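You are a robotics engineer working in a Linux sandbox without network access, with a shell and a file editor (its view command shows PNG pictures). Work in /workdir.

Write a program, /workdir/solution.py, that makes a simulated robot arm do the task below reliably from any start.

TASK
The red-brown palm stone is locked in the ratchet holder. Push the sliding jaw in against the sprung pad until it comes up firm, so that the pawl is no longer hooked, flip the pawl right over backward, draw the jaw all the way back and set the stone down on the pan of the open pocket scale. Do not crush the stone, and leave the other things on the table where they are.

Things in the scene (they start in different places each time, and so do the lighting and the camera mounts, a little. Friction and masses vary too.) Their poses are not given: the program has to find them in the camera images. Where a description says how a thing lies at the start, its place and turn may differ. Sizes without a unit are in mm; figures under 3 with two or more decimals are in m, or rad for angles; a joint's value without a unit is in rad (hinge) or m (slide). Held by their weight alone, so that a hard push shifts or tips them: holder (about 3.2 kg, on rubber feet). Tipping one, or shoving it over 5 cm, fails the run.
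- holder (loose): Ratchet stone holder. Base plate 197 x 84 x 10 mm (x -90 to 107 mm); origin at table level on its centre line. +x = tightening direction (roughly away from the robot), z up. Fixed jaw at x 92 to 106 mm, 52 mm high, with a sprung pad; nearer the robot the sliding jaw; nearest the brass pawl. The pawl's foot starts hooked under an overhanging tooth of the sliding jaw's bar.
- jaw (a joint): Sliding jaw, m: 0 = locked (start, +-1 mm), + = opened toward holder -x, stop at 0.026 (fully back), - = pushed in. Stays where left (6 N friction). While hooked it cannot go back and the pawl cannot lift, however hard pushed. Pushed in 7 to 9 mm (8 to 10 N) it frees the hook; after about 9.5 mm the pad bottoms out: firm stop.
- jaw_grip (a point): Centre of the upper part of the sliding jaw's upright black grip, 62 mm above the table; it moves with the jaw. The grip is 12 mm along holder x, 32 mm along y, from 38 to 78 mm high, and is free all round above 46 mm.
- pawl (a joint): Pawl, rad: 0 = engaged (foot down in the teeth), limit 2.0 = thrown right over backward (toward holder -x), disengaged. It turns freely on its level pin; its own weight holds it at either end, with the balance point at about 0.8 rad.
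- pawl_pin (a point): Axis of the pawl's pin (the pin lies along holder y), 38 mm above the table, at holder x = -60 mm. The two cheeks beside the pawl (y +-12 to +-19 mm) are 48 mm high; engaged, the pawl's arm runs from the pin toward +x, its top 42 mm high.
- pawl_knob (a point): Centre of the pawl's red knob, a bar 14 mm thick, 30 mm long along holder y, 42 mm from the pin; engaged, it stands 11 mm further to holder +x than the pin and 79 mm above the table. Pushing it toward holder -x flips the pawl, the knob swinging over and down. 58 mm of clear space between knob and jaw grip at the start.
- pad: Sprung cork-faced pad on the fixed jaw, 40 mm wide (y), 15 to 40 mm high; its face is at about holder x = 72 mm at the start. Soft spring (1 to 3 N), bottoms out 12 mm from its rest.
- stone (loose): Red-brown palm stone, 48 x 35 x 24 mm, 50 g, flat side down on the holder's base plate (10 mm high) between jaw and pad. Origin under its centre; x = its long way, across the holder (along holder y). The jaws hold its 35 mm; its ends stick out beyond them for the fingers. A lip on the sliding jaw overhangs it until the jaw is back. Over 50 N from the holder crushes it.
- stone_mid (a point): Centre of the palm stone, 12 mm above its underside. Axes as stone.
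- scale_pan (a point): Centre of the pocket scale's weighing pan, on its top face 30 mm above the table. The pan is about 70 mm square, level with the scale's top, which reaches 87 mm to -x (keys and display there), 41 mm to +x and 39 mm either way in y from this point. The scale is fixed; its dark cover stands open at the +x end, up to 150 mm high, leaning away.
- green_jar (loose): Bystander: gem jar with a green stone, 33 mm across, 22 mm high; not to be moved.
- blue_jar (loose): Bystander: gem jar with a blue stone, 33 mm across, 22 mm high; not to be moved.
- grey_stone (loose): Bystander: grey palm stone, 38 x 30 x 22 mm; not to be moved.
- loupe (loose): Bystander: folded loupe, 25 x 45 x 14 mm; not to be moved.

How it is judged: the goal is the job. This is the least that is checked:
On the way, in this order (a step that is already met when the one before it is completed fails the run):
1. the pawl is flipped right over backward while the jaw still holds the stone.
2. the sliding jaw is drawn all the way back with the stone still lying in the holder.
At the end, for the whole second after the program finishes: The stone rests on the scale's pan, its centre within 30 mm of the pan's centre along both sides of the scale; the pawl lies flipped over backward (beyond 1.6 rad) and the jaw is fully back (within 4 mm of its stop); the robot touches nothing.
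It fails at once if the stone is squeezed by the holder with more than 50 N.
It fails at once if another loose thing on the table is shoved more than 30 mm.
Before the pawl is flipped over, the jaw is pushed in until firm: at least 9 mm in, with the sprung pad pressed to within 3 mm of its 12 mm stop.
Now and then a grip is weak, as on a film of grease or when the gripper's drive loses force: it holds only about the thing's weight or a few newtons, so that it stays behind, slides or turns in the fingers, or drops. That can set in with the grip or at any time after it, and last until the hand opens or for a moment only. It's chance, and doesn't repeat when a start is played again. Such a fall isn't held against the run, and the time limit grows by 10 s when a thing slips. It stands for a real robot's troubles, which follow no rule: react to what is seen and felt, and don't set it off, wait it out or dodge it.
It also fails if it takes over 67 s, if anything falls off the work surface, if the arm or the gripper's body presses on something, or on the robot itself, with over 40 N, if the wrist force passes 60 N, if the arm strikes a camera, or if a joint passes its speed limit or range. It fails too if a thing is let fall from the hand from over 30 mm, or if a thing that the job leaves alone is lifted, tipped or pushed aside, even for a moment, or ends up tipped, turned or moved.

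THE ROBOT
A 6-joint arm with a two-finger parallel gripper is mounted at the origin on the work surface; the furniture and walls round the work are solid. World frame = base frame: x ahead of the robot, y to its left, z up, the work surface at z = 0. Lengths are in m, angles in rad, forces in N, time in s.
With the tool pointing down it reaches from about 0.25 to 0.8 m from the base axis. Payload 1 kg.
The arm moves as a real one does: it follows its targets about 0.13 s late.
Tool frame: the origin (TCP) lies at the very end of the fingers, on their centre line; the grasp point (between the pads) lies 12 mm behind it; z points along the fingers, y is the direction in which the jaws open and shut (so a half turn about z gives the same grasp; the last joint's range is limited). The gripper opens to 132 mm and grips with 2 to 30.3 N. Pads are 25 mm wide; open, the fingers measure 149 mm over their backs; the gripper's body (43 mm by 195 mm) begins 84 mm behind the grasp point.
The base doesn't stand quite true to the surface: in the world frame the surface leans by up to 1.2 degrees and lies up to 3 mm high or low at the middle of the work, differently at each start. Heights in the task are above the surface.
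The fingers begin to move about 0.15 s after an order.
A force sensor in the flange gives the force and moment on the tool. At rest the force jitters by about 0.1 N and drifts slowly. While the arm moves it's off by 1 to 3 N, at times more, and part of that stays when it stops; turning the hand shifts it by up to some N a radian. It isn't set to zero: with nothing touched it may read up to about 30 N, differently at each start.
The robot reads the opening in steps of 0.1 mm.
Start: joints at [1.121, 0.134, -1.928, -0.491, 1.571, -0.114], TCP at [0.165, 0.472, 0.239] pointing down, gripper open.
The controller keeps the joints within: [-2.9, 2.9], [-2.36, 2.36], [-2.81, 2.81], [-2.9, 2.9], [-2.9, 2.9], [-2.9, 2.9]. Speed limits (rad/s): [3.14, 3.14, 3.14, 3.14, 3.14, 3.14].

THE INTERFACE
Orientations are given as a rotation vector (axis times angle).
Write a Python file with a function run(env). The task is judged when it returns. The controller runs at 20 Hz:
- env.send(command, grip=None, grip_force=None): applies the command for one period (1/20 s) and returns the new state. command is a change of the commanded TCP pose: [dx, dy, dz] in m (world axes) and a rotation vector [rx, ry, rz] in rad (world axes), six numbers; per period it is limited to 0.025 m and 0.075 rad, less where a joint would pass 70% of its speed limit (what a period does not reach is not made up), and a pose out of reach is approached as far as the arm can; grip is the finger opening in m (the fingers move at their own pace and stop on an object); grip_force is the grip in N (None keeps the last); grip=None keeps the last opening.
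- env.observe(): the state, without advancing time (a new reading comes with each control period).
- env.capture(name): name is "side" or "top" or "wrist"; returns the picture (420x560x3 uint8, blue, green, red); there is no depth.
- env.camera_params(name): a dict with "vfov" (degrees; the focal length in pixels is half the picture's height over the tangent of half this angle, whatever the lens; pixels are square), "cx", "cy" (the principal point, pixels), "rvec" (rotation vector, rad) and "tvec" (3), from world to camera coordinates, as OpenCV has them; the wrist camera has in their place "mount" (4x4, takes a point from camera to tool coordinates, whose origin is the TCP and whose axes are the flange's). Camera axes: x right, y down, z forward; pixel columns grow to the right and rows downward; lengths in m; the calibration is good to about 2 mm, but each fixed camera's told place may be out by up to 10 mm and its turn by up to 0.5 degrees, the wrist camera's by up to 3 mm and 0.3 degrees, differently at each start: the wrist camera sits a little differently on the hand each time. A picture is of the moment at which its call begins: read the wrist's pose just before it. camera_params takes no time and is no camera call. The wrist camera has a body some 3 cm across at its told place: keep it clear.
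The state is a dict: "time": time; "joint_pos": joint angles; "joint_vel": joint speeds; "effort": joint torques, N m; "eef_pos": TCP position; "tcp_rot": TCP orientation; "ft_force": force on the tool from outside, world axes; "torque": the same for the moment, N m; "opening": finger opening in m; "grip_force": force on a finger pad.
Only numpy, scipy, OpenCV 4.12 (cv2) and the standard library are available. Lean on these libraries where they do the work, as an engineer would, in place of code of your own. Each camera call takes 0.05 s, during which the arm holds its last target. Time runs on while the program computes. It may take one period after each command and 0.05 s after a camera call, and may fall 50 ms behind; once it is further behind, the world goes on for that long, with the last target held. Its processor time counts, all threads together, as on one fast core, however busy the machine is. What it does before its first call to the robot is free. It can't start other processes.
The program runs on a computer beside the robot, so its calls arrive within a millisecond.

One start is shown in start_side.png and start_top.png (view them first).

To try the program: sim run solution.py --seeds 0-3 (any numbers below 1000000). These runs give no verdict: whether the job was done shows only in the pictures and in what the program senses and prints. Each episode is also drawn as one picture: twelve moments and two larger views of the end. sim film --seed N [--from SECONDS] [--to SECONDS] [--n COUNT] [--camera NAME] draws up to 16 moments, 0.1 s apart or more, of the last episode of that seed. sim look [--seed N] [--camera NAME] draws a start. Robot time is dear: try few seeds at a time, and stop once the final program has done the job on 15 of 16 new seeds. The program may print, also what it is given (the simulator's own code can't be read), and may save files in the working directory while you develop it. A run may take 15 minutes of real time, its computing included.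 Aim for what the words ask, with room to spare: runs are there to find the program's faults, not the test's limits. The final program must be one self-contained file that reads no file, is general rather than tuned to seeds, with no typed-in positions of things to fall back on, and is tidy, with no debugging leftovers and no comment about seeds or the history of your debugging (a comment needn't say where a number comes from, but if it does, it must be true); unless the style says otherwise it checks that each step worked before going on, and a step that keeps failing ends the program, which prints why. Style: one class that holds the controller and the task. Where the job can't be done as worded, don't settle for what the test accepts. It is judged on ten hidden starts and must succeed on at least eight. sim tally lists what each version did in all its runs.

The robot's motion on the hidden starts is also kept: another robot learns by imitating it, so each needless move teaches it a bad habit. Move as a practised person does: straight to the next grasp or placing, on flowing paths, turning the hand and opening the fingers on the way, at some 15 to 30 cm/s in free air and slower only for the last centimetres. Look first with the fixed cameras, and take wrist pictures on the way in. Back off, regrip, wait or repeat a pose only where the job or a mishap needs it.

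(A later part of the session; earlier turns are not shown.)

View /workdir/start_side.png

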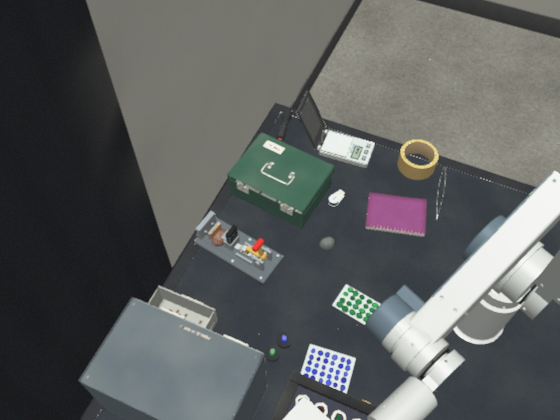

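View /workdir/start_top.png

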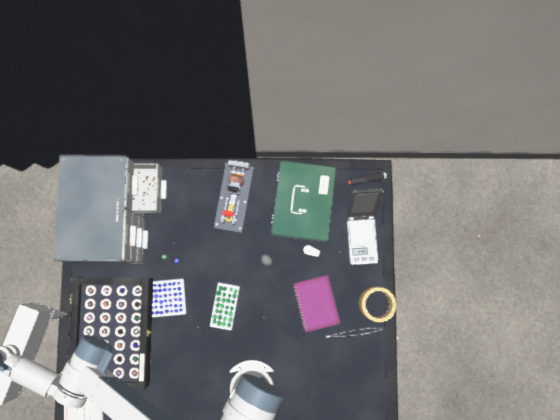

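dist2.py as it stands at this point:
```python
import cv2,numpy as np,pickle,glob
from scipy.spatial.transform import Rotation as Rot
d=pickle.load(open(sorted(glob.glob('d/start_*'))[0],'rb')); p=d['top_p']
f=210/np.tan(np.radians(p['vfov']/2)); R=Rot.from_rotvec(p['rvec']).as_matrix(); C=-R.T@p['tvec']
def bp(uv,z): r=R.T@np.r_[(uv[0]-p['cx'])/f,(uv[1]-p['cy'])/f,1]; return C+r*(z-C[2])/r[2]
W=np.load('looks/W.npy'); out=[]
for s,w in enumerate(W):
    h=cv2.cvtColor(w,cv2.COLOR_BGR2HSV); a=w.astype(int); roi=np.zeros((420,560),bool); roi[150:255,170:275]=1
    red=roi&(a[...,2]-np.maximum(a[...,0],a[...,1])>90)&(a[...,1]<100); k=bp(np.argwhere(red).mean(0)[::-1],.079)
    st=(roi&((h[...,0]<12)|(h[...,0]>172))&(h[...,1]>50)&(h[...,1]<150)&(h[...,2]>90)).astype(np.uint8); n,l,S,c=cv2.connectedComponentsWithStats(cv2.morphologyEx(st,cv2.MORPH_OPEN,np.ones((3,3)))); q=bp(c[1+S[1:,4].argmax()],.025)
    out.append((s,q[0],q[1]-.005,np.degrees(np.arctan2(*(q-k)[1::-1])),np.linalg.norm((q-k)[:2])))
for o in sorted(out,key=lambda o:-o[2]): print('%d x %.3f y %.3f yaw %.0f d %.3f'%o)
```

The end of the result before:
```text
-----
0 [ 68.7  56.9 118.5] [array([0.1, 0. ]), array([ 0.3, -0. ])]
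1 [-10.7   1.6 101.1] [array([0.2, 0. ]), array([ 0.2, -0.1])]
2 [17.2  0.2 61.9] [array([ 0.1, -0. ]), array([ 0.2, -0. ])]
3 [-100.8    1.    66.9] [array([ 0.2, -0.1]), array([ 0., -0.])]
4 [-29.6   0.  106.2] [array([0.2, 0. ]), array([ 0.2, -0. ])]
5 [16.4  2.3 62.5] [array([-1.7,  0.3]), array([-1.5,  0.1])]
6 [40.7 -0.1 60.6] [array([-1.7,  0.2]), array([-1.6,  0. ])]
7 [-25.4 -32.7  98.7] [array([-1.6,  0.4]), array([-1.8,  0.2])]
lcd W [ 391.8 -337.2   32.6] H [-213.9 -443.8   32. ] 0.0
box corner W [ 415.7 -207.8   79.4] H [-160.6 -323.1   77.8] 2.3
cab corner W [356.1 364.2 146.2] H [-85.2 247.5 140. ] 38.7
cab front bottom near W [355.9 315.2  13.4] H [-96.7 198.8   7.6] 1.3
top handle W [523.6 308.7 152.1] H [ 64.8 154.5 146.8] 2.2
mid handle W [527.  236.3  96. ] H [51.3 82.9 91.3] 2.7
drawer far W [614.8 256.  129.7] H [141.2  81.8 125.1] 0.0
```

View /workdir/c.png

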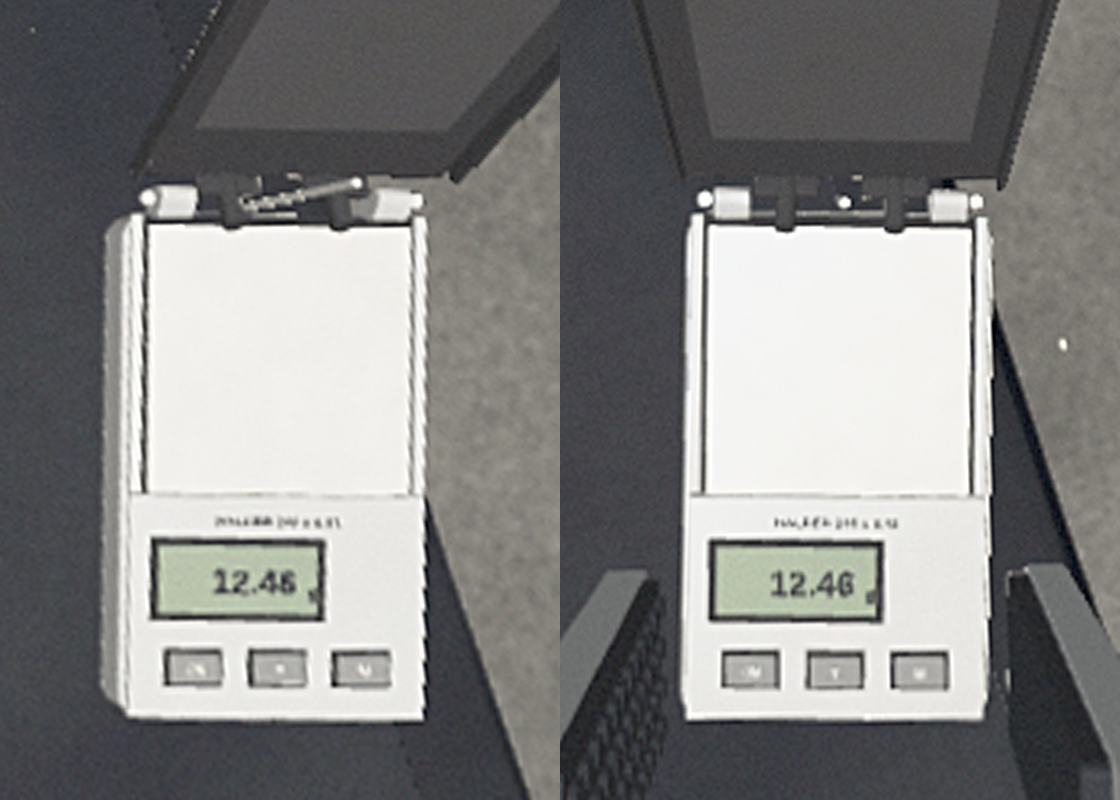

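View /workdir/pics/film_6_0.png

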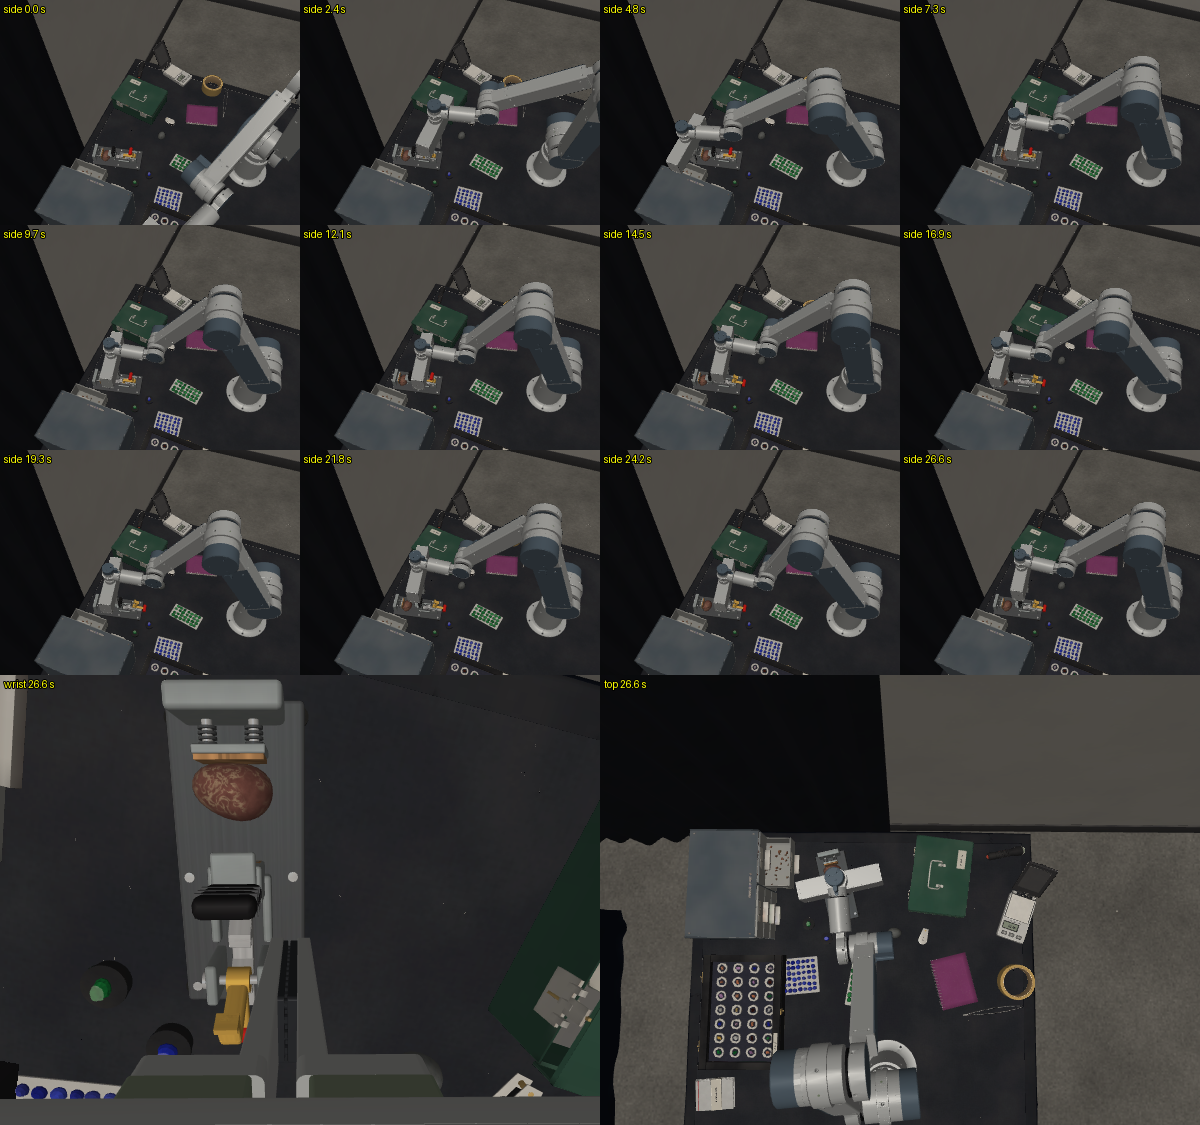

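```bash
cd /workdir; for s in 0 1 2 3 4 5 6 7; do f=$(sim look --seed $s --camera wrist | sed 's/picture: //'); mv $f looks/wrist_$s.png; done
python3 - <<'E'
import cv2,numpy as np,pickle
ref=cv2.imread('looks/wrist_0.png',0).astype(np.float32)
rows=[]
for s in range(8):
    im=cv2.imread(f'looks/wrist_{s}.png'); g=cv2.cvtColor(im,cv2.COLOR_BGR2GRAY).astype(np.float32)
    out=[]
    for x0,x1,y0,y1 in [(85,135,240,290),(405,450,240,290)]:
        r=cv2.matchTemplate(g[y0-15:y1+15,x0-15:x1+15],ref[y0:y1,x0:x1],cv2.TM_CCOEFF_NORMED); out.append(np.array(cv2.minMaxLoc(r)[3])-15)
    rows.append(cv2.resize(np.hstack([im[230:420,40:160],im[230:420,390:510]]),None,fx=2,fy=2))
cv2.imwrite('c.png',np.vstack([np.hstack(rows[:4]),np.hstack(rows[4:])]))
W=np.load('looks/W.npy')
for s in range(0,60,3):
    w=W[s]; print(s,'bench',np.median(w[280:340,250:290].reshape(-1,3),0),'drawer',np.median(w[165:200,143:158].reshape(-1,3),0),'front',w[195:205,161].mean(0).round(),'white',np.percentile(w[200:270,340:410].reshape(-1,3),95,0),'box',np.median(w[205:230,290:320].reshape(-1,3),0),'floor',np.median(w[200:230,420:450].reshape(-1,3),0))
E
```

View /workdir/c.png

```text
0 bench [84. 79. 77.] drawer [228. 231. 231.] front [120. 121. 120.] white [247. 247. 247.] box [118. 136.  97.] floor [143. 148. 151.]
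3 bench [86. 79. 78.] drawer [226. 226. 226.] front [109. 108. 109.] white [247. 247. 247.] box [127. 144. 102.] floor [142. 145. 148.]
6 bench [86. 77. 74.] drawer [231. 226. 222.] front [111. 108. 106.] white [245. 245. 244.] box [123. 134.  95.] floor [157. 156. 155.]
9 bench [77.  67.5 65. ] drawer [225. 219. 215.] front [95. 94. 94.] white [244. 243. 242.] box [114.5 125.   87. ] floor [149. 146. 145.]
12 bench [77. 69. 67.] drawer [224. 221. 219.] front [103. 103. 102.] white [244. 244. 243.] box [114. 128.  89.] floor [148. 149. 148.]
15 bench [85. 76. 73.] drawer [225. 220. 216.] front [113. 112. 111.] white [244. 243. 242.] box [118. 129.  91.] floor [153. 150. 149.]
18 bench [82. 77. 75.] drawer [217. 221. 223.] front [102. 105. 105.] white [247. 247. 247.] box [114. 133.  95.] floor [138. 145. 149.]
21 bench [87. 78. 76.] drawer [232. 228. 225.] front [128. 126. 125.] white [246. 246. 246.] box [125. 138.  98.] floor [162. 160. 160.]
24 bench [76. 68. 66.] drawer [218. 215. 210.] front [85. 85. 84.] white [241. 240. 239.] box [109. 121.  86.] floor [141. 141. 140.]
27 bench [84. 74. 71.] drawer [223. 225. 224.] front [123. 124. 123.] white [247. 246. 246.] box [119. 137.  95.] floor [145. 149. 151.]
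30 bench [94. 84. 82.] drawer [231. 230. 230.] front [158. 156. 154.] white [247. 247. 247.] box [127. 142. 102.] floor [162. 164. 166.]
33 bench [84. 76. 74.] drawer [235. 234. 231.] front [149. 146. 142.] white [247. 246. 246.] box [125. 140.  97.] floor [158. 159. 158.]
36 bench [84. 75. 71.] drawer [230. 224. 218.] front [107. 109. 109.] white [245. 244. 242.] box [121. 131.  92.] floor [156. 152. 149.]
39 bench [75. 66. 63.] drawer [223. 218. 212.] front [ 98. 100. 100.] white [243. 242. 240.] box [112. 124.  85.] floor [146. 144. 141.]
42 bench [86. 78. 75.] drawer [228. 224. 220.] front [108. 107. 105.] white [245. 244. 243.] box [121. 133.  94.] floor [156. 155. 153.]
45 bench [84. 79. 77.] drawer [226. 230. 231.] front [106. 108. 108.] white [247. 247. 247.] box [118. 138.  98.] floor [149. 157. 161.]
48 bench [85. 74. 70.] drawer [229. 231. 225.] front [107. 111. 113.] white [247. 246. 245.] box [123. 137.  93.] floor [149. 159. 155.]
51 bench [76. 66. 62.] drawer [223. 217. 209.] front [88. 90. 90.] white [244. 242. 239.] box [113. 123.  83.] floor [146. 143. 139.]
54 bench [88. 79. 76.] drawer [230. 225. 221.] front [111. 109. 108.] white [245. 244. 243.] box [123. 134.  95.] floor [153. 156. 154.]
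57 bench [81. 74. 72.] drawer [233. 231. 229.] front [106. 106. 105.] white [246. 246. 246.] box [121. 136.  96.] floor [158. 159. 160.]
```

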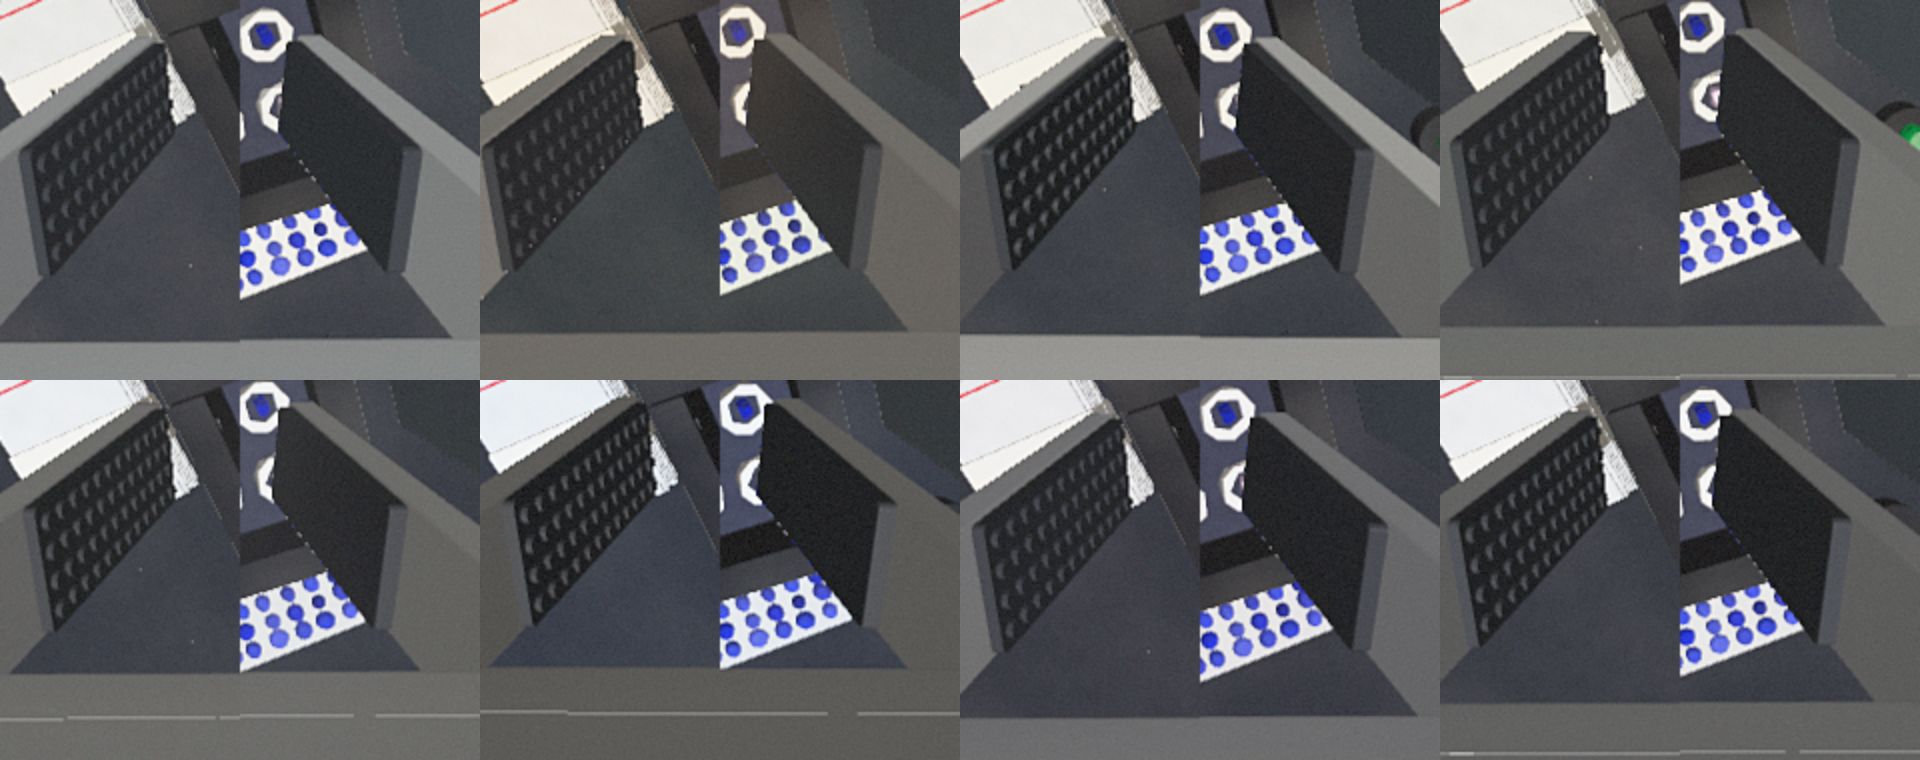

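```bash
cd /workdir; cat > solution.py <<'E'
"""Free the palm stone from the ratchet holder and set it on the pocket scale.

The top camera finds the holder, the scale and the cabinet's open drawer; wrist
pictures taken on the way in refine them. The closed fingertips push the jaw in,
sweep the pawl over and draw the jaw back, feeling for each stop. The stone is
then taken by its ends, the hand leaning away from the drawer if that is near.

Lengths are in mm, angles in rad, forces in N. A hand pose is (x, y, z, yaw,
lean): the tool points down, leans about its own x axis and is turned by yaw.
A frame is a 4x4 matrix from a thing's coordinates to the world's.
"""
from types import SimpleNamespace

import cv2
import numpy as np
from scipy.optimize import least_squares
from scipy.spatial.transform import Rotation

# Motion
PERIOD = 0.05
FAST, BRISK, FEEL = 280.0, 160.0, 13.0           # speeds, mm/s
ACCELERATION = 800.0
POSE_METRIC = np.array([1, 1, 1, 200.0, 200.0])  # path length per unit of each coordinate
CARRY_HEIGHT = 135.0
ATTEMPTS = 3

# Hand
FINGER_HALF_WIDTH, FINGER_THICKNESS = 12.5, 8.5
HAND_POINTS = np.array([(x, y, -96.0) for x in (-21.5, 21.5) for y in np.linspace(-97.5, 97.5, 66)]
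                       + [(85.0, y, -140.0) for y in (-15, 20)])  # body's underside, camera
LEANS = np.radians(np.arange(0, 14.1, 0.5))
GRIP_FORCE = 15.0

# Holder, in its own frame
PLATE_TOP = 10.0
SCREWS = np.array([(0, 34, 11.3), (0, -34, 11.3), (-78, 34, 11.3), (-78, -34, 11.3)])
SCREW_DIAMETER = 6.5
KNOB_ENGAGED = np.array([-49.4, 0, 79.0])
KNOB_FLIPPED = np.array([-101.4, 0, 31.0])
GRIP_NEAR_FACE, GRIP_THICKNESS, JAW_TRAVEL = 16.0, 12.0, 26.0
STONE_SEAT = np.array([54.0, 0, 22.0])
WORK_HEIGHT = 63.0                               # of the fingertips on jaw grip and knob
SWEEP_END = -104.0                               # the thrown pawl falls clear of the fingers here

# Stone, scale and cabinet
STONE_LENGTH, STONE_WIDTH, STONE_HALF_HEIGHT = 48.0, 35.0, 12.0
PAN_HEIGHT, PAN_TOLERANCE = 30.0, 22.0
SCALE_TOP, PAN_OFFSET = (124.0, 76.0), 26.0      # white top, and the pan's centre from its middle
DRAWER_SIZE, DRAWER_HEIGHT, CABINET_HEIGHT = (115.0, 70.0), 127.0, 200.0


class StoneTask:
    """Arm controller, perception and the steps of the job."""

    def __init__(self, env):
        self.env = env
        self.state = env.observe()
        tool = Rotation.from_rotvec(self.state["tcp_rot"]).as_matrix()
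        self.pose = np.r_[self.position, np.arctan2(tool[1, 0], tool[0, 0]), 0.0]
        self.speed = 0.0
        self.opening = None
        self.holder = self.scale = self.drawer = None
        self.lean = 0.0        # of the hand while it works the holder
        self.shift = 0.0       # felt minus seen position along the holder
        self.pushed_to = None  # fingertips' holder x at the firm stop

    # ------------------------------------------------------------------ geometry

    @staticmethod
    def frame(origin, yaw=0.0, tilt=(0.0, 0.0)):
        matrix = np.eye(4)
        matrix[:3, :3] = Rotation.from_euler("ZXY", [yaw, *tilt]).as_matrix()
        matrix[:3, 3] = origin
        return matrix

    @staticmethod
    def to_world(frame, points):
        return np.asarray(points, float) @ frame[:3, :3].T + frame[:3, 3]

    @staticmethod
    def to_local(frame, points):
        return (np.asarray(points, float) - frame[:3, 3]) @ frame[:3, :3]

    @staticmethod
    def heading(frame):
        return np.arctan2(frame[1, 0], frame[0, 0])

    @staticmethod
    def orientation(pose):
        return Rotation.from_euler("ZX", [pose[3], pose[4] + np.pi])

    def backed_off(self, pose, distance):
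        """The pose drawn back along the fingers."""
        return pose - np.r_[self.orientation(pose).apply([0, 0, distance]), 0, 0]

    def over_holder(self, x, z):
        """Hand pose on the holder's centre line."""
        point = self.to_world(self.holder, [x + self.shift, 0, z])
        return np.r_[point, self.heading(self.holder), self.lean]

    def bench_height(self, point):
        """World z of the work surface, on which the holder stands, under a point."""
        return point[2] - self.to_local(self.holder, point)[2]

    def hand_is_clear(self, pose):
        """Whether gripper body and camera miss the tall things, with a margin."""
        points = self.orientation(pose).apply(HAND_POINTS) + pose[:3]
        boxes = [(self.scale, (40, -52, 0), (115, 52, 125))]  # the scale's cover
        if self.drawer is not None:
            drawer = self.frame([*self.drawer[:2], self.bench_height(self.drawer)])
            boxes += [(drawer, (-75, -7, 0), (80, 300, DRAWER_HEIGHT + 3)),
                      (drawer, (-210, 43, 0), (90, 300, CABINET_HEIGHT + 8))]
        for frame, low, high in boxes:
            local = self.to_local(frame, points)
            if np.all((local > low) & (local < high), axis=1).any():
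                return False
        return True

    # ---------------------------------------------------------------- controller

    @property
    def position(self):
        return self.state["eef_pos"] * 1000

    @property
    def gap(self):
        return self.state["opening"] * 1000

    @property
    def force(self):
        return np.array(self.state["ft_force"])

    def send(self, pose):
        """Command a pose for one period."""
        turn = self.orientation(pose) * self.orientation(self.pose).inv()
        command = np.r_[(pose[:3] - self.pose[:3]) / 1000, turn.as_rotvec()]
        grip = None if self.opening is None else self.opening / 1000
        self.state = self.env.send(command, grip=grip, grip_force=GRIP_FORCE)
        self.pose = np.array(pose)

    def wait(self, seconds, until=lambda: False):
        self.speed = 0.0
        for _ in range(round(seconds / PERIOD)):
            if until():
                break
            self.send(self.pose)

    def glide(self, *legs, end_speed=0.0, until=lambda: False):
        """Flow through legs of (pose, top speed, radius of the corner at that pose).

        Returns True if `until` ended the move early.
        """
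        corners = np.array([self.pose] + [leg[0] for leg in legs]) * POSE_METRIC
        lengths = np.linalg.norm(np.diff(corners, axis=0), axis=1) + 1e-9
        u = np.linspace(0, 1, 25)[1:, None]
        path, limit = [corners[:1]], [[self.speed]]
        for i, (_, speed, radius) in enumerate(legs):
            corner, last = corners[i + 1], i == len(legs) - 1
            radius = 0.0 if last else min(radius, 0.6 * lengths[i], 0.4 * lengths[i + 1])
            entry = corner + (corners[i] - corner) * radius / lengths[i]
            path.append(path[-1][-1] * (1 - u) + entry * u)
            limit.append(np.full(len(u), speed))
            if radius > 0:
                leave = corner + (corners[i + 2] - corner) * radius / lengths[i + 1]
                bend = np.linalg.norm(entry - 2 * corner + leave) / radius ** 2 + 1e-9
                path.append(entry * (1 - u) ** 2 + 2 * corner * u * (1 - u) + leave * u ** 2)
                limit.append(np.full(len(u), min(max(speed, legs[i + 1][1]), np.sqrt(ACCELERATION / bend))))
        path, limit = np.vstack(path), np.concatenate(limit)
        limit[-1] = min(limit[-1], end_speed)

        steps = np.linalg.norm(np.diff(path, axis=0), axis=1) + 1e-9
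        travel = np.r_[0, np.cumsum(steps)]
        ramp = 2 * ACCELERATION * np.abs(travel[:, None] - travel)
        speeds = np.sqrt((limit ** 2 + ramp).min(axis=1))
        times = np.r_[0, np.cumsum(2 * steps / (speeds[1:] + speeds[:-1]))]
        for t in np.linspace(0, times[-1], int(np.ceil(times[-1] / PERIOD)) + 1)[1:]:
            self.send(np.array([np.interp(t, times, axis) for axis in path.T]) / POSE_METRIC)
            self.speed = np.interp(t, times, speeds)
            if until():
                return True
        return False

    def ease_off(self, direction, distance):
        """After a touch, take back the target's lead on the arm and `distance` more."""
        lead = max((self.pose[:3] - self.position) @ direction, 0.0)
        self.send(self.pose - np.r_[direction * (lead + distance), 0, 0])
        self.speed = 0.0

    def touch_detector(self, direction, threshold):
        """A test for a sudden rise of the force against `direction`."""
        history = [-self.force @ direction]

        def touched():
            history.append(-self.force @ direction)
            return history[-1] - np.median(history[-10:-1]) > threshold
        return touched

    # ------------------------------------------------------------------- cameras

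    def look(self, name):
        """A picture with its intrinsics and the camera's frame."""
        params = self.env.camera_params(name)
        self.state = self.env.observe()
        image = self.env.capture(name)
        frame = np.eye(4)
        if name == "wrist":
            mount = np.array(params["mount"])
            mount[:3, 3] *= 1000
            frame[:3, :3] = Rotation.from_rotvec(self.state["tcp_rot"]).as_matrix()
            frame[:3, 3] = self.position
            frame = frame @ mount
        else:
            frame[:3, :3] = Rotation.from_rotvec(params["rvec"]).as_matrix()
            frame[:3, 3] = np.ravel(params["tvec"]) * 1000
            frame = np.linalg.inv(frame)
        focal = image.shape[0] / 2 / np.tan(np.radians(params["vfov"]) / 2)
        return SimpleNamespace(image=image, frame=frame, focal=focal,
                               centre=np.array([params["cx"], params["cy"]]))

    def project(self, view, points):
        local = self.to_local(view.frame, points)
        return view.focal * local[..., :2] / local[..., 2:] + view.centre

    @staticmethod
    def rays(view, pixels):
        flat = (np.asarray(pixels, float) - view.centre) / view.focal
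        return np.concatenate([flat, np.ones_like(flat[..., :1])], axis=-1) @ view.frame[:3, :3].T

    def on_level(self, view, pixels, z):
        """Where the pixels' rays meet the level plane at height z."""
        rays, eye = self.rays(view, pixels), view.frame[:3, 3]
        return eye + rays * (z - eye[2]) / rays[..., 2:]

    def rectify(self, view, frame, xs, ys):
        """Grey picture of a frame's xy plane: rows at xs, columns at ys."""
        grid = np.stack(np.meshgrid(xs, ys, [0.0], indexing="ij"), axis=-1)[:, :, 0]
        pixels = self.project(view, self.to_world(frame, grid)).astype(np.float32)
        return cv2.remap(cv2.cvtColor(view.image, cv2.COLOR_BGR2GRAY), pixels, None, cv2.INTER_LINEAR)

    def blobs(self, view, mask, z):
        """The convex outlines of a mask's patches, measured as lying at height z."""
        found = []
        for contour in cv2.findContours(mask, cv2.RETR_EXTERNAL, cv2.CHAIN_APPROX_SIMPLE)[0]:
            hull = cv2.convexHull(contour)
            moments = cv2.moments(hull)
            if moments["m00"] < 8:
                continue
            pixel = np.array([moments["m10"], moments["m01"]]) / moments["m00"]
            outline = self.on_level(view, hull[:, 0], z)[:, :2].astype(np.float32)
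            middle, sides, angle = cv2.minAreaRect(outline)
            centre = self.on_level(view, pixel, z)
            grain = np.linalg.norm(centre - view.frame[:3, 3]) / view.focal
            found.append(SimpleNamespace(
                pixel=pixel, hull=hull, centre=centre, outline=outline, middle=np.r_[middle, z],
                length=max(sides) + grain, width=min(sides) + grain,
                angle=np.radians(angle + (0 if sides[0] >= sides[1] else 90))))
        return found

    @staticmethod
    def reddish(view, saturation, hue_limit):
        hsv = cv2.cvtColor(view.image, cv2.COLOR_BGR2HSV)
        return (cv2.inRange(hsv, (0, saturation[0], 50), (hue_limit, saturation[1], 255))
                | cv2.inRange(hsv, (174, saturation[0], 50), (180, saturation[1], 255)))

    def knobs(self, view, z):
        found = self.blobs(view, self.reddish(view, (165, 255), 6), z)
        return [blob for blob in found if 20 < blob.length < 48]

    def stones(self, view, z):
        """Red-brown patches of about the stone's size, largest first."""
        size = 5 if view.frame[2, 3] < 600 else 3
        kernel = cv2.getStructuringElement(cv2.MORPH_ELLIPSE, (size, size))
        mask = cv2.morphologyEx(self.reddish(view, (55, 165), 12), cv2.MORPH_OPEN, np.ones((2, 2)), anchor=(0, 0))
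        mask = cv2.morphologyEx(cv2.morphologyEx(mask, cv2.MORPH_CLOSE, kernel), cv2.MORPH_OPEN, kernel)
        found = [blob for blob in self.blobs(view, mask, z) if 26 < blob.length < 95 and blob.width > 14]
        return sorted(found, key=lambda blob: -blob.length * blob.width)

    # ---------------------------------------------------------------- perception

    def white_slabs(self, view, z, size):
        """Plain white rectangles of about the given size at height z."""
        white = cv2.inRange(view.image, (185, 185, 185), (255, 255, 255))
        solid = cv2.morphologyEx(white, cv2.MORPH_OPEN, np.ones((3, 3)))
        found = []
        for blob in self.blobs(view, solid, z):
            inside = cv2.fillConvexPoly(np.zeros_like(white), blob.hull, 1)
            if (abs(blob.length - size[0]) < 22 and abs(blob.width - size[1]) < 22
                    and cv2.mean(white, inside)[0] > 0.7 * 255):
                found.append(blob)
        return found

    @staticmethod
    def scale_face(xs, ys):
        """Sketch of the scale's top about the pan's centre: rows at xs, columns at ys."""
        face = np.full((len(xs), len(ys)), 70.0, np.float32)
        patches = [(-88, 35, -38, 38, 240), (-32, 35, 32.8, 33.9, 90), (-32, 35, -33.9, -32.8, 90),
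                   (-32.4, -31.8, -38, 38, 180), (-64, -44, -12, 31.5, 165)]
        patches += [(-81, -71.5, y - 7.3, y + 7.3, 150) for y in (-21, 0, 21)]
        for x0, x1, y0, y1, grey in patches:
            face[np.ix_((xs >= x0) & (xs <= x1), (ys >= y0) & (ys <= y1))] = grey
        return cv2.GaussianBlur(face, (0, 0), 1.0)

    def survey(self):
        """Find holder, scale and open drawer in the top picture."""
        view = self.look("top")
        span = STONE_SEAT[0] - KNOB_ENGAGED[0]
        pairs = [(abs(np.linalg.norm((stone.centre - knob.centre)[:2]) - span), knob.centre, stone.centre)
                 for knob in self.knobs(view, KNOB_ENGAGED[2]) for stone in self.stones(view, STONE_SEAT[2])]
        error, knob, stone = min(pairs, key=lambda pair: pair[0], default=(np.inf, None, None))
        if error > 20:
            return False
        self.holder = self.frame(knob, np.arctan2(*(stone - knob)[1::-1])) @ self.frame(-KNOB_ENGAGED)

        xs, ys = np.arange(-94, 42, 2.0), np.arange(-44, 45, 2.0)
        face, best = self.scale_face(xs, ys), 0.6
        for slab in self.white_slabs(view, PAN_HEIGHT, SCALE_TOP):
            for yaw in (slab.angle, slab.angle + np.pi):
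                frame = self.frame(slab.middle, yaw) @ self.frame([PAN_OFFSET, 0, 0])
                seen = self.rectify(view, frame, xs, ys).astype(np.float32)
                score = cv2.matchTemplate(seen, face, cv2.TM_CCOEFF_NORMED)[0, 0]
                if score > best:
                    self.scale, best = frame, score
        if self.scale is None:
            return False

        # The drawer is kept as the middle of its front rim, which faces -y.
        for slab in self.white_slabs(view, DRAWER_HEIGHT, DRAWER_SIZE):
            if 0 < slab.middle[1] - stone[1] < 350 and abs(slab.middle[0] - stone[0]) < 150:
                self.drawer = np.array([slab.middle[0], slab.outline[:, 1].min(), DRAWER_HEIGHT])
        return True

    def fit_holder(self, view, knob=None):
        """Fit the holder's frame to its screws and, if its place is given, the knob."""
        guess, model, pixels = self.holder.copy(), [], []
        if knob is not None:
            expected = self.to_world(guess, knob)
            seen = [blob for blob in self.knobs(view, expected[2]) if np.linalg.norm(blob.centre - expected) < 50]
            if not seen:
                return False
            guess[:3, 3] += seen[0].centre - expected
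            model, pixels = [knob], [seen[0].pixel]

        bright = cv2.morphologyEx(cv2.cvtColor(view.image, cv2.COLOR_BGR2GRAY), cv2.MORPH_TOPHAT, np.ones((19, 19)))
        _, _, stats, spots = cv2.connectedComponentsWithStats((bright > 55).astype(np.uint8))
        for screw in SCREWS:
            point = self.to_world(guess, screw)
            size = SCREW_DIAMETER * view.focal / self.to_local(view.frame, point)[2]
            round_enough = np.all(np.abs(stats[:, 2:4] / size - 1.05) < 0.35, axis=1)
            miss = np.where(round_enough, np.linalg.norm(spots - self.project(view, point), axis=1), np.inf)
            if miss.min() < 1.3 * size:
                model.append(screw)
                pixels.append(spots[miss.argmin()])
        if len(model) < 4:
            return False

        def moved(p):
            return guess @ self.frame(p[:3], p[3], p[4:])

        def residuals(p):
            errors = self.project(view, self.to_world(moved(p), model)) - pixels
            return np.r_[errors.ravel(), p[4:] * (15 if knob is not None else 300)]

        fit = least_squares(residuals, np.zeros(6), method="lm", x_scale=[1, 1, 1, 0.01, 0.01, 0.01])
        if np.abs(fit.fun).max() > 1.5:
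            return False
        self.holder = moved(fit.x)
        return True

    def fit_pan(self, view):
        """Refine the scale's position by matching its pan in a wrist picture."""
        step, reach = 0.5, 20
        xs, ys = np.arange(-36, 38, step), np.arange(-37, 37.1, step)
        seen = self.rectify(view, self.scale, np.arange(xs[0] - reach, xs[-1] + reach + 0.1, step),
                            np.arange(ys[0] - reach, ys[-1] + reach + 0.1, step))
        scores = cv2.matchTemplate(seen.astype(np.float32), self.scale_face(xs, ys), cv2.TM_CCOEFF_NORMED)
        _, score, _, (column, row) = cv2.minMaxLoc(scores)
        if score > 0.5:
            self.scale = self.scale @ self.frame([row * step - reach, column * step - reach, 0])

    def stone_near(self, view, point, reach):
        """The stone as seen within `reach` of a point, taken to be at that point's height."""
        for blob in self.stones(view, point[2]):
            if np.linalg.norm(blob.centre - point) < reach:
                return blob
        return None

    def seated_stone(self, view):
        """The stone's centre, if it lies on the plate between the open jaws."""
        stone = self.stone_near(view, self.to_world(self.holder, STONE_SEAT), 22)
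        if stone is None or abs(stone.length - STONE_LENGTH) > 6:
            return None
        return stone.centre

    # --------------------------------------------------------------- the holder

    def attempt(self, step, failure):
        for _ in range(ATTEMPTS):
            if step():
                return
        raise RuntimeError(failure)

    def choose_lean(self):
        """The least lean that keeps the hand off cabinet and drawer all along the holder."""
        seat = self.to_world(self.holder, STONE_SEAT)
        for self.lean in LEANS:
            poses = [self.over_holder(x, WORK_HEIGHT - 6) for x in (SWEEP_END, 0, 60)]
            poses.append(self.grasp_pose(seat, self.heading(self.holder), self.lean, STONE_LENGTH))
            if all(map(self.hand_is_clear, poses)):
                break

    def approach_holder(self):
        """Swing round the cabinet, closing the fingers, and measure the holder on the way in."""
        self.choose_lean()
        self.opening = 0.0
        lookout = self.over_holder(-70, 155)
        swing = lookout.copy()
        swing[:2] *= 1 - 90 / np.linalg.norm(lookout[:2])
        swing[2] = self.pose[2]
        self.glide((swing, FAST, 120), (lookout, FAST, 0), end_speed=90)

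        rough = self.to_world(self.holder, KNOB_ENGAGED)
        self.attempt(self.measure_holder, "the wrist camera cannot make out the holder")

        # The top camera's error at the holder holds for the other things it found.
        error = self.to_world(self.holder, KNOB_ENGAGED) - rough
        self.scale[:2, 3] += error[:2]
        self.scale[2, 3] = self.bench_height(self.scale[:3, 3]) + PAN_HEIGHT
        if self.drawer is not None:
            self.drawer[:2] += error[:2]
        self.choose_lean()

    def measure_holder(self):
        if self.fit_holder(self.look("wrist"), KNOB_ENGAGED):
            return True
        self.glide((self.pose + np.r_[self.holder[:3, :3] @ [-12, -8, 10], 0, 0], BRISK, 0))
        self.wait(0.2)
        return False

    def slide_jaw(self, sign, legs, free_until, give_up):
        """Move along legs that end in sliding the jaw along the holder, until it stops firmly.

        Fingertip positions are holder x. No load is expected before `free_until`, and a stop
        is taken only past `give_up[0]`; at `give_up[1]` the holder itself must be yielding.
        Returns the positions of the first contact (None if there was none) and of the end.
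        """
        direction = sign * self.holder[:3, 0]
        idle, loads, contact = [self.force], [], None

        def place():
            return self.to_local(self.holder, self.position)[0] - self.shift

        def firm():
            nonlocal contact
            load = (np.median(idle[-6:], axis=0) - self.force) @ direction
            if contact is None:
                if load > 3 and self.to_local(self.holder, self.position)[2] < WORK_HEIGHT + 12:
                    contact = place()
                else:
                    idle.append(self.force)
                    return False
            loads.append(load)
            rise = load - np.median(loads[-10:])
            return load > 22 or (sign * (place() - give_up[0]) > 0 and rise > 3)

        self.glide(*legs, until=firm)
        end = place()
        self.wait(PERIOD)
        self.ease_off(direction, 0.0)
        return contact, end

    def push_jaw_in(self):
        """Dip between knob and grip and push the jaw in until it comes up firm."""
        face = GRIP_NEAR_FACE - FINGER_HALF_WIDTH
        legs = [(self.over_holder(-12, WORK_HEIGHT + 2), 130, 14),
                (self.over_holder(face - 3, WORK_HEIGHT + 1), 70, 0),
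                (self.over_holder(face + 7, WORK_HEIGHT), 28, 0),
                (self.over_holder(face + 19, WORK_HEIGHT - 1), FEEL, 0)]
        if self.to_local(self.holder, self.position)[2] > 90:
            legs.insert(0, (self.over_holder(-16, 108), BRISK, 25))
        contact, end = self.slide_jaw(1, legs, face, (face + 6, face + 19))
        if contact is None:
            return False
        if self.pushed_to is None and abs(contact - face) < 6:
            self.shift, end = contact - face, end - (contact - face)
        self.pushed_to = end
        return end - face > 8.5

    def flip_pawl(self):
        """Sweep the knob over backward, rise behind the thrown pawl and see where it lies."""
        blocked = self.touch_detector(-self.holder[:3, 0], 8)
        if self.glide((self.over_holder(-25, WORK_HEIGHT + 2), BRISK, 0),
                      (self.over_holder(-50, WORK_HEIGHT + 2), 80, 0),
                      (self.over_holder(SWEEP_END, WORK_HEIGHT + 2), 130, 12),
                      (self.over_holder(SWEEP_END, 92), 130, 0), end_speed=70,
                      until=lambda: blocked() and self.to_local(self.holder, self.position)[0] < -20):
            self.ease_off(-self.holder[:3, 0], 5.0)
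            return False
        view = self.look("wrist")
        self.fit_holder(view)
        flipped = self.to_world(self.holder, KNOB_FLIPPED)
        if any(np.linalg.norm(blob.centre - flipped) < 12 for blob in self.knobs(view, flipped[2])):
            return True
        self.glide((self.over_holder(SWEEP_END + 5, 108), BRISK, 0), end_speed=70)
        return False

    def unlock(self):
        self.attempt(self.push_jaw_in, "the jaw does not go in far enough")
        return self.flip_pawl()

    def draw_jaw_back(self):
        """Reach over the grip and draw the jaw back to its stop."""
        behind = self.pushed_to + GRIP_THICKNESS + 2 * FINGER_HALF_WIDTH + 7
        stop = GRIP_NEAR_FACE + GRIP_THICKNESS - JAW_TRAVEL + FINGER_HALF_WIDTH
        # The pull runs slightly downhill, so that friction holds the holder down.
        legs = [(self.over_holder(behind, WORK_HEIGHT + 1), 110, 6),
                (self.over_holder(stop + 4, WORK_HEIGHT - 5), 55, 0),
                (self.over_holder(stop - 6, WORK_HEIGHT - 7), FEEL, 0)]
        if self.to_local(self.holder, self.position)[0] < -50:
            legs = [(self.over_holder(SWEEP_END, 108), 130, 16), (self.over_holder(behind, 98), FAST, 16)] + legs
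        contact, end = self.slide_jaw(-1, legs, behind, (stop + 5, stop - 6))
        return contact is not None and end < stop + 2.5

    # ---------------------------------------------------------------- the stone

    @staticmethod
    def grasp_pose(centre, yaw, lean, span):
        """Hand pose about the stone: fingertips low, the lower one just off the support."""
        depth = min(7.0, STONE_HALF_HEIGHT - 0.5 - (span / 2 + 6 + FINGER_THICKNESS) * np.sin(lean))
        side = np.array([-np.sin(yaw), np.cos(yaw), 0]) * depth * np.tan(lean)
        return np.r_[centre + side - [0, 0, depth], yaw, lean]

    def plan_grasp(self, centre, yaw, span):
        """The most upright grasp at this yaw that leaves the hand clear, or None."""
        for lean in LEANS:
            for sign in (1, -1):
                pose = self.grasp_pose(centre, yaw, sign * lean, span)
                if self.hand_is_clear(pose):
                    return pose
        return None

    def take_stone(self, grasp, span):
        """Come down along the fingers, opening them on the way, and close on the stone."""
        self.opening = span + (12 if grasp[4] else 16)
        down = np.array([0, 0, -1.0])
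        self.glide((self.backed_off(grasp, 40), BRISK, 15), (self.backed_off(grasp, 26), 70, 0), end_speed=70)
        self.wait(1.0, until=lambda: self.gap > self.opening - 3) if self.gap < self.opening - 8 else None
        # A leaning hand has no depth to spare: its lower finger feels for the support.
        feel = abs(grasp[4]) > np.radians(4)
        legs = [(self.backed_off(grasp, 5), 70, 0),
                (self.backed_off(grasp, -5), FEEL, 0) if feel else (grasp, 25, 0)]
        if self.glide(*legs, until=self.touch_detector(down, 2.5)):
            self.ease_off(down, 0.5)
        if self.position[2] > grasp[2] + 9:
            return False
        self.opening = 0.0
        self.wait(0.2)
        self.wait(1.0, until=lambda: self.state["grip_force"] > 0.8 * GRIP_FORCE)
        return self.gap > 20

    def carry_to_pan(self):
        """Lift the stone over to the scale and lower it until it touches. False if it is lost."""
        def lost():
            return self.gap < 15

        height = self.position[2] - self.support
        bench = self.bench_height(self.pose[:3])
        turn = (self.pose[3] - self.heading(self.scale) + np.pi) % (2 * np.pi) - np.pi
        attitude = [self.pose[3] - turn + np.clip(turn, -0.3, 0.3), self.pose[4]]

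        def over_pan(x, y, z):
            return np.r_[self.to_world(self.scale, [x, y, z]), attitude]

        top = self.backed_off(self.pose, max(bench + CARRY_HEIGHT - self.pose[2], 45))
        side = np.clip(self.to_local(self.scale, self.position)[1], -45, 45)
        if self.glide((self.backed_off(self.pose, 12), 70, 0), (top, FAST, 50),
                      (over_pan(-22, side, CARRY_HEIGHT - PAN_HEIGHT), FAST, 0), end_speed=130, until=lost):
            return False
        self.fit_pan(self.look("wrist"))
        if self.glide((over_pan(-3, 0, 80), BRISK, 40), (over_pan(-3, 0, height + 22), BRISK, 0),
                      end_speed=70, until=lost):
            return False
        down = np.array([0, 0, -1.0])
        touched = self.touch_detector(down, 2.0)
        stopped = self.glide((over_pan(-3, 0, height + 5), 70, 0), (over_pan(-3, 0, height - 12), FEEL, 0),
                             until=lambda: touched() or lost())
        self.ease_off(down, 0.0)
        if not stopped:
            raise RuntimeError("the pan is not felt where it was seen")
        return not lost()

    def let_go(self):
        """Open the fingers and withdraw upward."""
        self.opening = STONE_LENGTH + 20
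        self.wait(1.0, until=lambda: self.gap > STONE_LENGTH + 6)
        self.glide((self.backed_off(self.pose, 60), BRISK, 0))

    def stone_on_pan(self):
        stone = self.stone_near(self.look("wrist"), self.to_world(self.scale, [0, 0, STONE_HALF_HEIGHT]), 50)
        return stone is not None and np.abs(self.to_local(self.scale, stone.centre)[:2]).max() < PAN_TOLERANCE

    def move_stone(self):
        centre = self.seated_stone(self.look("wrist"))
        if centre is None:
            raise RuntimeError("no stone")
        grasp = self.plan_grasp(centre, self.heading(self.holder), STONE_LENGTH)
        if grasp is None:
            grasp = self.grasp_pose(centre, self.heading(self.holder), LEANS[-1], STONE_LENGTH)
        self.support = centre[2] - STONE_HALF_HEIGHT
        if not (self.take_stone(grasp, STONE_LENGTH) and self.carry_to_pan()):
            raise RuntimeError("lost")
        self.let_go()
        return self.stone_on_pan()

    def run(self):
        self.attempt(self.survey, "the top camera does not show both holder and scale")
        self.approach_holder()
        self.attempt(self.unlock, "the pawl does not flip over")
        self.attempt(self.draw_jaw_back, "the jaw does not come all the way back")
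        self.attempt(self.move_stone, "the stone could not be brought to the pan")


def run(env):
    try:
        StoneTask(env).run()
        print("Done: the stone lies on the pan.")
    except RuntimeError as error:
        print(f"Stopped: {error}.")
E
cat > off.py <<'E'
import pickle,glob,cv2,numpy as np,time
import solution as S
np.set_printoptions(suppress=True,precision=1,linewidth=150)
d=pickle.load(open(sorted(glob.glob('d/start_*'))[0],'rb'))
class Env:
    def __init__(s,im,p,st): s.im,s.p,s.st=im,p,st
    def observe(s): return s.st
    def capture(s,n): return s.im
    def camera_params(s,n): return s.p
from scipy.spatial.transform import Rotation as Rot
p0=d['top_p']; f=210/np.tan(np.radians(p0['vfov']/2)); K=np.array([[f,0,p0['cx']],[0,f,p0['cy']],[0,0,1]])
for s in range(60):
    # camera pose for this look from the bench-plane homography
    H=np.load(f'looks/H_{s}.npy'); G=np.array([[x,y,0.01] for x in(.1,.35,.6) for y in(-.3,0,.3)])
    uv=cv2.projectPoints(G,p0['rvec'],p0['tvec'],K,None)[0]; uv=cv2.perspectiveTransform(uv,np.linalg.inv(H))
    ok,r,t=cv2.solvePnP(G,uv,K,None,p0['rvec'].copy(),p0['tvec'].copy(),True)
    T=S.StoneTask(Env(cv2.imread(f'looks/top_{s}.png'),dict(p0,rvec=r.ravel(),tvec=t.ravel()),d['s'])); t0=time.time(); ok=T.survey(); dt=time.time()-t0
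    if not ok: print(s,'FAIL',T.holder is None); continue
    T.choose_lean()
    print(s,T.holder[:2,3],'%.0f'%np.degrees(T.heading(T.holder)),T.scale[:2,3],'%.0f'%np.degrees(T.heading(T.scale)),T.drawer,'lean %.1f'%np.degrees(T.lean),'%.3f'%dt)
T0=S.StoneTask(Env(d['top'],p0,d['s'])); T0.survey(); print(T0.holder,T0.scale,T0.drawer)
for fn in('survey','p2'):
  for i,x in enumerate(pickle.load(open(f'd/{fn}.pkl','rb'))[0]):
    T=S.StoneTask(Env(x[1],x[2],x[0])); T.holder=T0.holder.copy(); T.scale=T0.scale.copy(); v=T.look('wrist'); t0=time.time()
    ok=T.fit_holder(v,S.KNOB_ENGAGED); dt=time.time()-t0
    print(fn,i,ok,T.holder[:3,3],T.holder[2,:2]*1000,'%.1f %.3f'%(np.degrees(T.heading(T.holder)),dt),[(b.centre,round(b.length,1),round(b.width,1),round(np.degrees(b.angle))) for b in T.stones(v,26)])
    if fn=='survey' and i>7: T.scale[2,3]=31; t0=time.time(); T.fit_pan(v); print(T.scale[:3,3],time.time()-t0)
E
python3 off.py; python3 -c "
import pickle,numpy as np
s,l=pickle.load(open('d/p2.pkl','rb'))
o=np.array([x[0]['opening'] for x in l])*1000; print(o[:30].round(1)); i=np.where((o[1:]>1)&(o[:-1]<=1))[0][0]; print(o[i-3:i+16].round(1))"
```

```text
0 [504.1 147.5] 16 [ 446.6 -364.3] -19 [553.  254.1 127. ] lean 9.5 0.051
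1 [494.  74.] -11 [ 441.5 -322.6] 4 [553.3 252.9 127. ] lean 0.0 0.045
2 [521.1 140. ] -4 [ 430.8 -348.6] 1 [554.  256.8 127. ] lean 0.0 0.031
3 [524.3  93.2] 22 [ 417.2 -327.2] -2 [554.5 254.9 127. ] lean 0.0 0.046
4 FAIL True
5 FAIL True
6 FAIL True
7 [507.8 199.6] 10 [ 412.7 -343.2] -6 [554.7 255.6 127. ] lean 14.0 0.042
8 FAIL True
9 [543.8 129.9] -1 [ 420.3 -349.2] 6 [552.  255.5 127. ] lean 0.0 0.034
10 FAIL True
11 [540.   39.2] -9 [ 416.5 -331.4] -12 [552.6 254.3 127. ] lean 0.0 0.041
12 [540.2 132.4] -9 [ 386.7 -330.1] -12 [552.3 254.3 127. ] lean 0.0 0.039
13 FAIL True
14 FAIL True
15 FAIL True
16 [532.8  70. ] 7 [ 400.2 -316.9] 1 [552.9 255.9 127. ] lean 0.0 0.033
17 FAIL True
18 [530.4 188.2] -23 [ 412.9 -311.5] 8 [553.5 255.7 127. ] lean 14.0 0.037
19 [542.4 108.5] 1 [ 454.5 -332.2] -2 [554.  253.5 127. ] lean 0.0 0.044
20 [541.9 142.6] -10 [ 429.3 -349.4] -19 None lean 0.0 0.056
21 FAIL True
22 FAIL True
23 [533.5 158.7] -22 [ 415.9 -337.2] -6 [554.  256.8 127. ] lean 0.0 0.054
24 [518.3 158.3] 16 [ 436.5 -341.7] -19 [554.6 256.6 127. ] lean 11.0 0.025
25 [534.5 125. ] -12 [ 440.6 -302.2] 4 [551.7 255.4 127. ] lean 0.0 0.032
26 FAIL True
27 [521.3 178.5] 3 [ 418.8 -342.1] 8 [554.  253.4 127. ] lean 12.0 0.044
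28 [539.2 121.1] 6 [ 412.6 -318.3] -18 [553.  252.6 127. ] lean 0.0 0.076
29 [498.   76.1] -1 [ 446.3 -319.7] 7 [552.7 256.6 127. ] lean 0.0 0.046
30 FAIL True
31 FAIL True
32 FAIL True
33 [509.6 116.3] 3 [ 406.8 -357.8] -10 [554.6 251.4 127. ] lean 0.0 0.046
34 FAIL True
35 FAIL True
36 FAIL True
37 FAIL True
38 FAIL True
39 [507.3 163. ] 3 [ 439.8 -324.7] -14 [553.7 257.5 127. ] lean 8.5 0.031
40 FAIL True
41 [534.  200.2] 4 [ 443.8 -310.9] -6 [554.4 256.3 127. ] lean 14.0 0.044
42 FAIL True
43 FAIL True
44 [503.  111.4] 13 [ 456.5 -329.1] 8 [553.4 256.2 127. ] lean 0.0 0.037
45 [483.2 114.2] 7 [ 431.4 -309.5] -4 [553.2 253.1 127. ] lean 0.0 0.040
46 [528.2  25.8] -11 [ 447.5 -334.2] -18 [552.2 255.1 127. ] lean 0.0 0.028
47 FAIL True
48 FAIL True
49 FAIL True
50 [494.4 146.3] 21 [ 458.7 -341.1] -16 [553.2 255.4 127. ] lean 10.5 0.041
51 FAIL True
52 [513.1  92.1] -23 [ 452.3 -337.1] -18 [553.2 254.9 127. ] lean 0.0 0.041
53 [477.6 141. ] 25 [ 410.9 -338.8] -1 [553.1 254.9 127. ] lean 9.0 0.044
54 FAIL True
55 [535.5  63.3] -1 [ 416.2 -328.9] -9 [553.  258.1 127. ] lean 0.0 0.050
56 [529.6  96.8] 7 [ 392.5 -328.6] -18 [553.3 253.8 127. ] lean 0.0 0.042
57 [536.5 135.8] 6 [ 402.7 -323.6] 10 [552.4 254.3 127. ] lean 0.0 0.058
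58 FAIL True
59 FAIL True
[[  1.   -0.3   0.  504.1]
 [  0.3   1.    0.  147.5]
 [  0.    0.    1.    0. ]
 [  0.    0.    0.    1. ]] [[   0.9    0.3    0.   446.6]
 [  -0.3    0.9    0.  -364.3]
 [   0.     0.     1.    30. ]
 [   0.     0.     0.     1. ]] [553.  254.1 127. ]
survey 0 True [497.1 145.5   4.1] [-5.9 14.8] 13.7 0.019 []
survey 1 True [497.1 144.7   3.8] [ 1.4 11.7] 13.7 0.010 [(array([552.3, 161.3,  26. ]), np.float64(47.1), np.float64(26.7), 103)]
survey 2 True [497.3 144.6   4.3] [ 2.  14.1] 13.8 0.010 [(array([552.2, 160.8,  26. ]), np.float64(47.2), np.float64(27.2), 102)]
survey 3 True [497.5 144.3   4.6] [ 2.2 14. ] 13.7 0.013 [(array([551.2, 159.9,  26. ]), np.float64(47.3), np.float64(26.5), 104)]
survey 4 False [504.1 147.5   0. ] [0. 0.] 16.4 0.004 [(array([551.3, 156. ,  26. ]), np.float64(54.5), np.float64(32.4), 102)]
survey 5 True [496.7 145.4   3.5] [ 3.2 12.5] 13.8 0.011 [(array([551.7, 155.9,  26. ]), np.float64(56.2), np.float64(28.7), 81)]
survey 6 False [504.1 147.5   0. ] [0. 0.] 16.4 0.006 [(array([550.9, 155.9,  26. ]), np.float64(54.7), np.float64(30.3), 109)]
survey 7 True [496.8 144.8   2.5] [-19.4  60.9] 13.6 0.010 [(array([551.9, 160.8,  26. ]), np.float64(47.5), np.float64(27.7), 102)]
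survey 8 False [504.1 147.5   0. ] [0. 0.] 16.4 0.001 []
[ 439.8 -364.1   31. ] 0.05054450035095215
survey 9 False [504.1 147.5   0. ] [0. 0.] 16.4 0.002 []
[ 438.7 -364.2   31. ] 0.023746728897094727
p2 0 False [504.1 147.5   0. ] [0. 0.] 16.4 0.003 [(array([550.8, 160.1,  26. ]), np.float64(48.1), np.float64(28.8), 97)]
p2 1 False [504.1 147.5   0. ] [0. 0.] 16.4 0.002 [(array([552.1, 160.4,  26. ]), np.float64(47.2), np.float64(27.2), 101)]
p2 2 False [504.1 147.5   0. ] [0. 0.] 16.4 0.001 [(array([563.9, 162.8,  26. ]), np.float64(46.9), np.float64(27.0), 102)]
p2 3 False [504.1 147.5   0. ] [0. 0.] 16.4 0.003 []
p2 4 False [504.1 147.5   0. ] [0. 0.] 16.4 0.001 [(array([563.7, 163.3,  26. ]), np.float64(47.4), np.float64(27.5), 101)]
p2 5 False [504.1 147.5   0. ] [0. 0.] 16.4 0.001 [(array([547.9, 158.8,  26. ]), np.float64(47.3), np.float64(31.2), 104)]
p2 6 False [504.1 147.5   0. ] [0. 0.] 16.4 0.002 [(array([547. , 158.5,  26. ]), np.float64(47.2), np.float64(28.9), 103)]
p2 7 False [504.1 147.5   0. ] [0. 0.] 16.4 0.002 [(array([547.6, 158.5,  26. ]), np.float64(47.6), np.float64(33.4), 104)]
[131.8 131.8 131.8 126.6 116.9 105.6  93.8  81.8  69.8  57.6  45.6  33.4
  21.4   9.5   3.3   1.2   0.5   0.5   0.5   0.5   0.5   0.5   0.5   0.5
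   0.5   0.5   0.5   0.5   0.5   0.5]
[ 0.5  0.5  0.5  0.5  5.8 15.4 26.6 38.5 50.4 59.3 62.3 63.4 63.7 63.9
 64.  64.  64.  64.  64. ]
```

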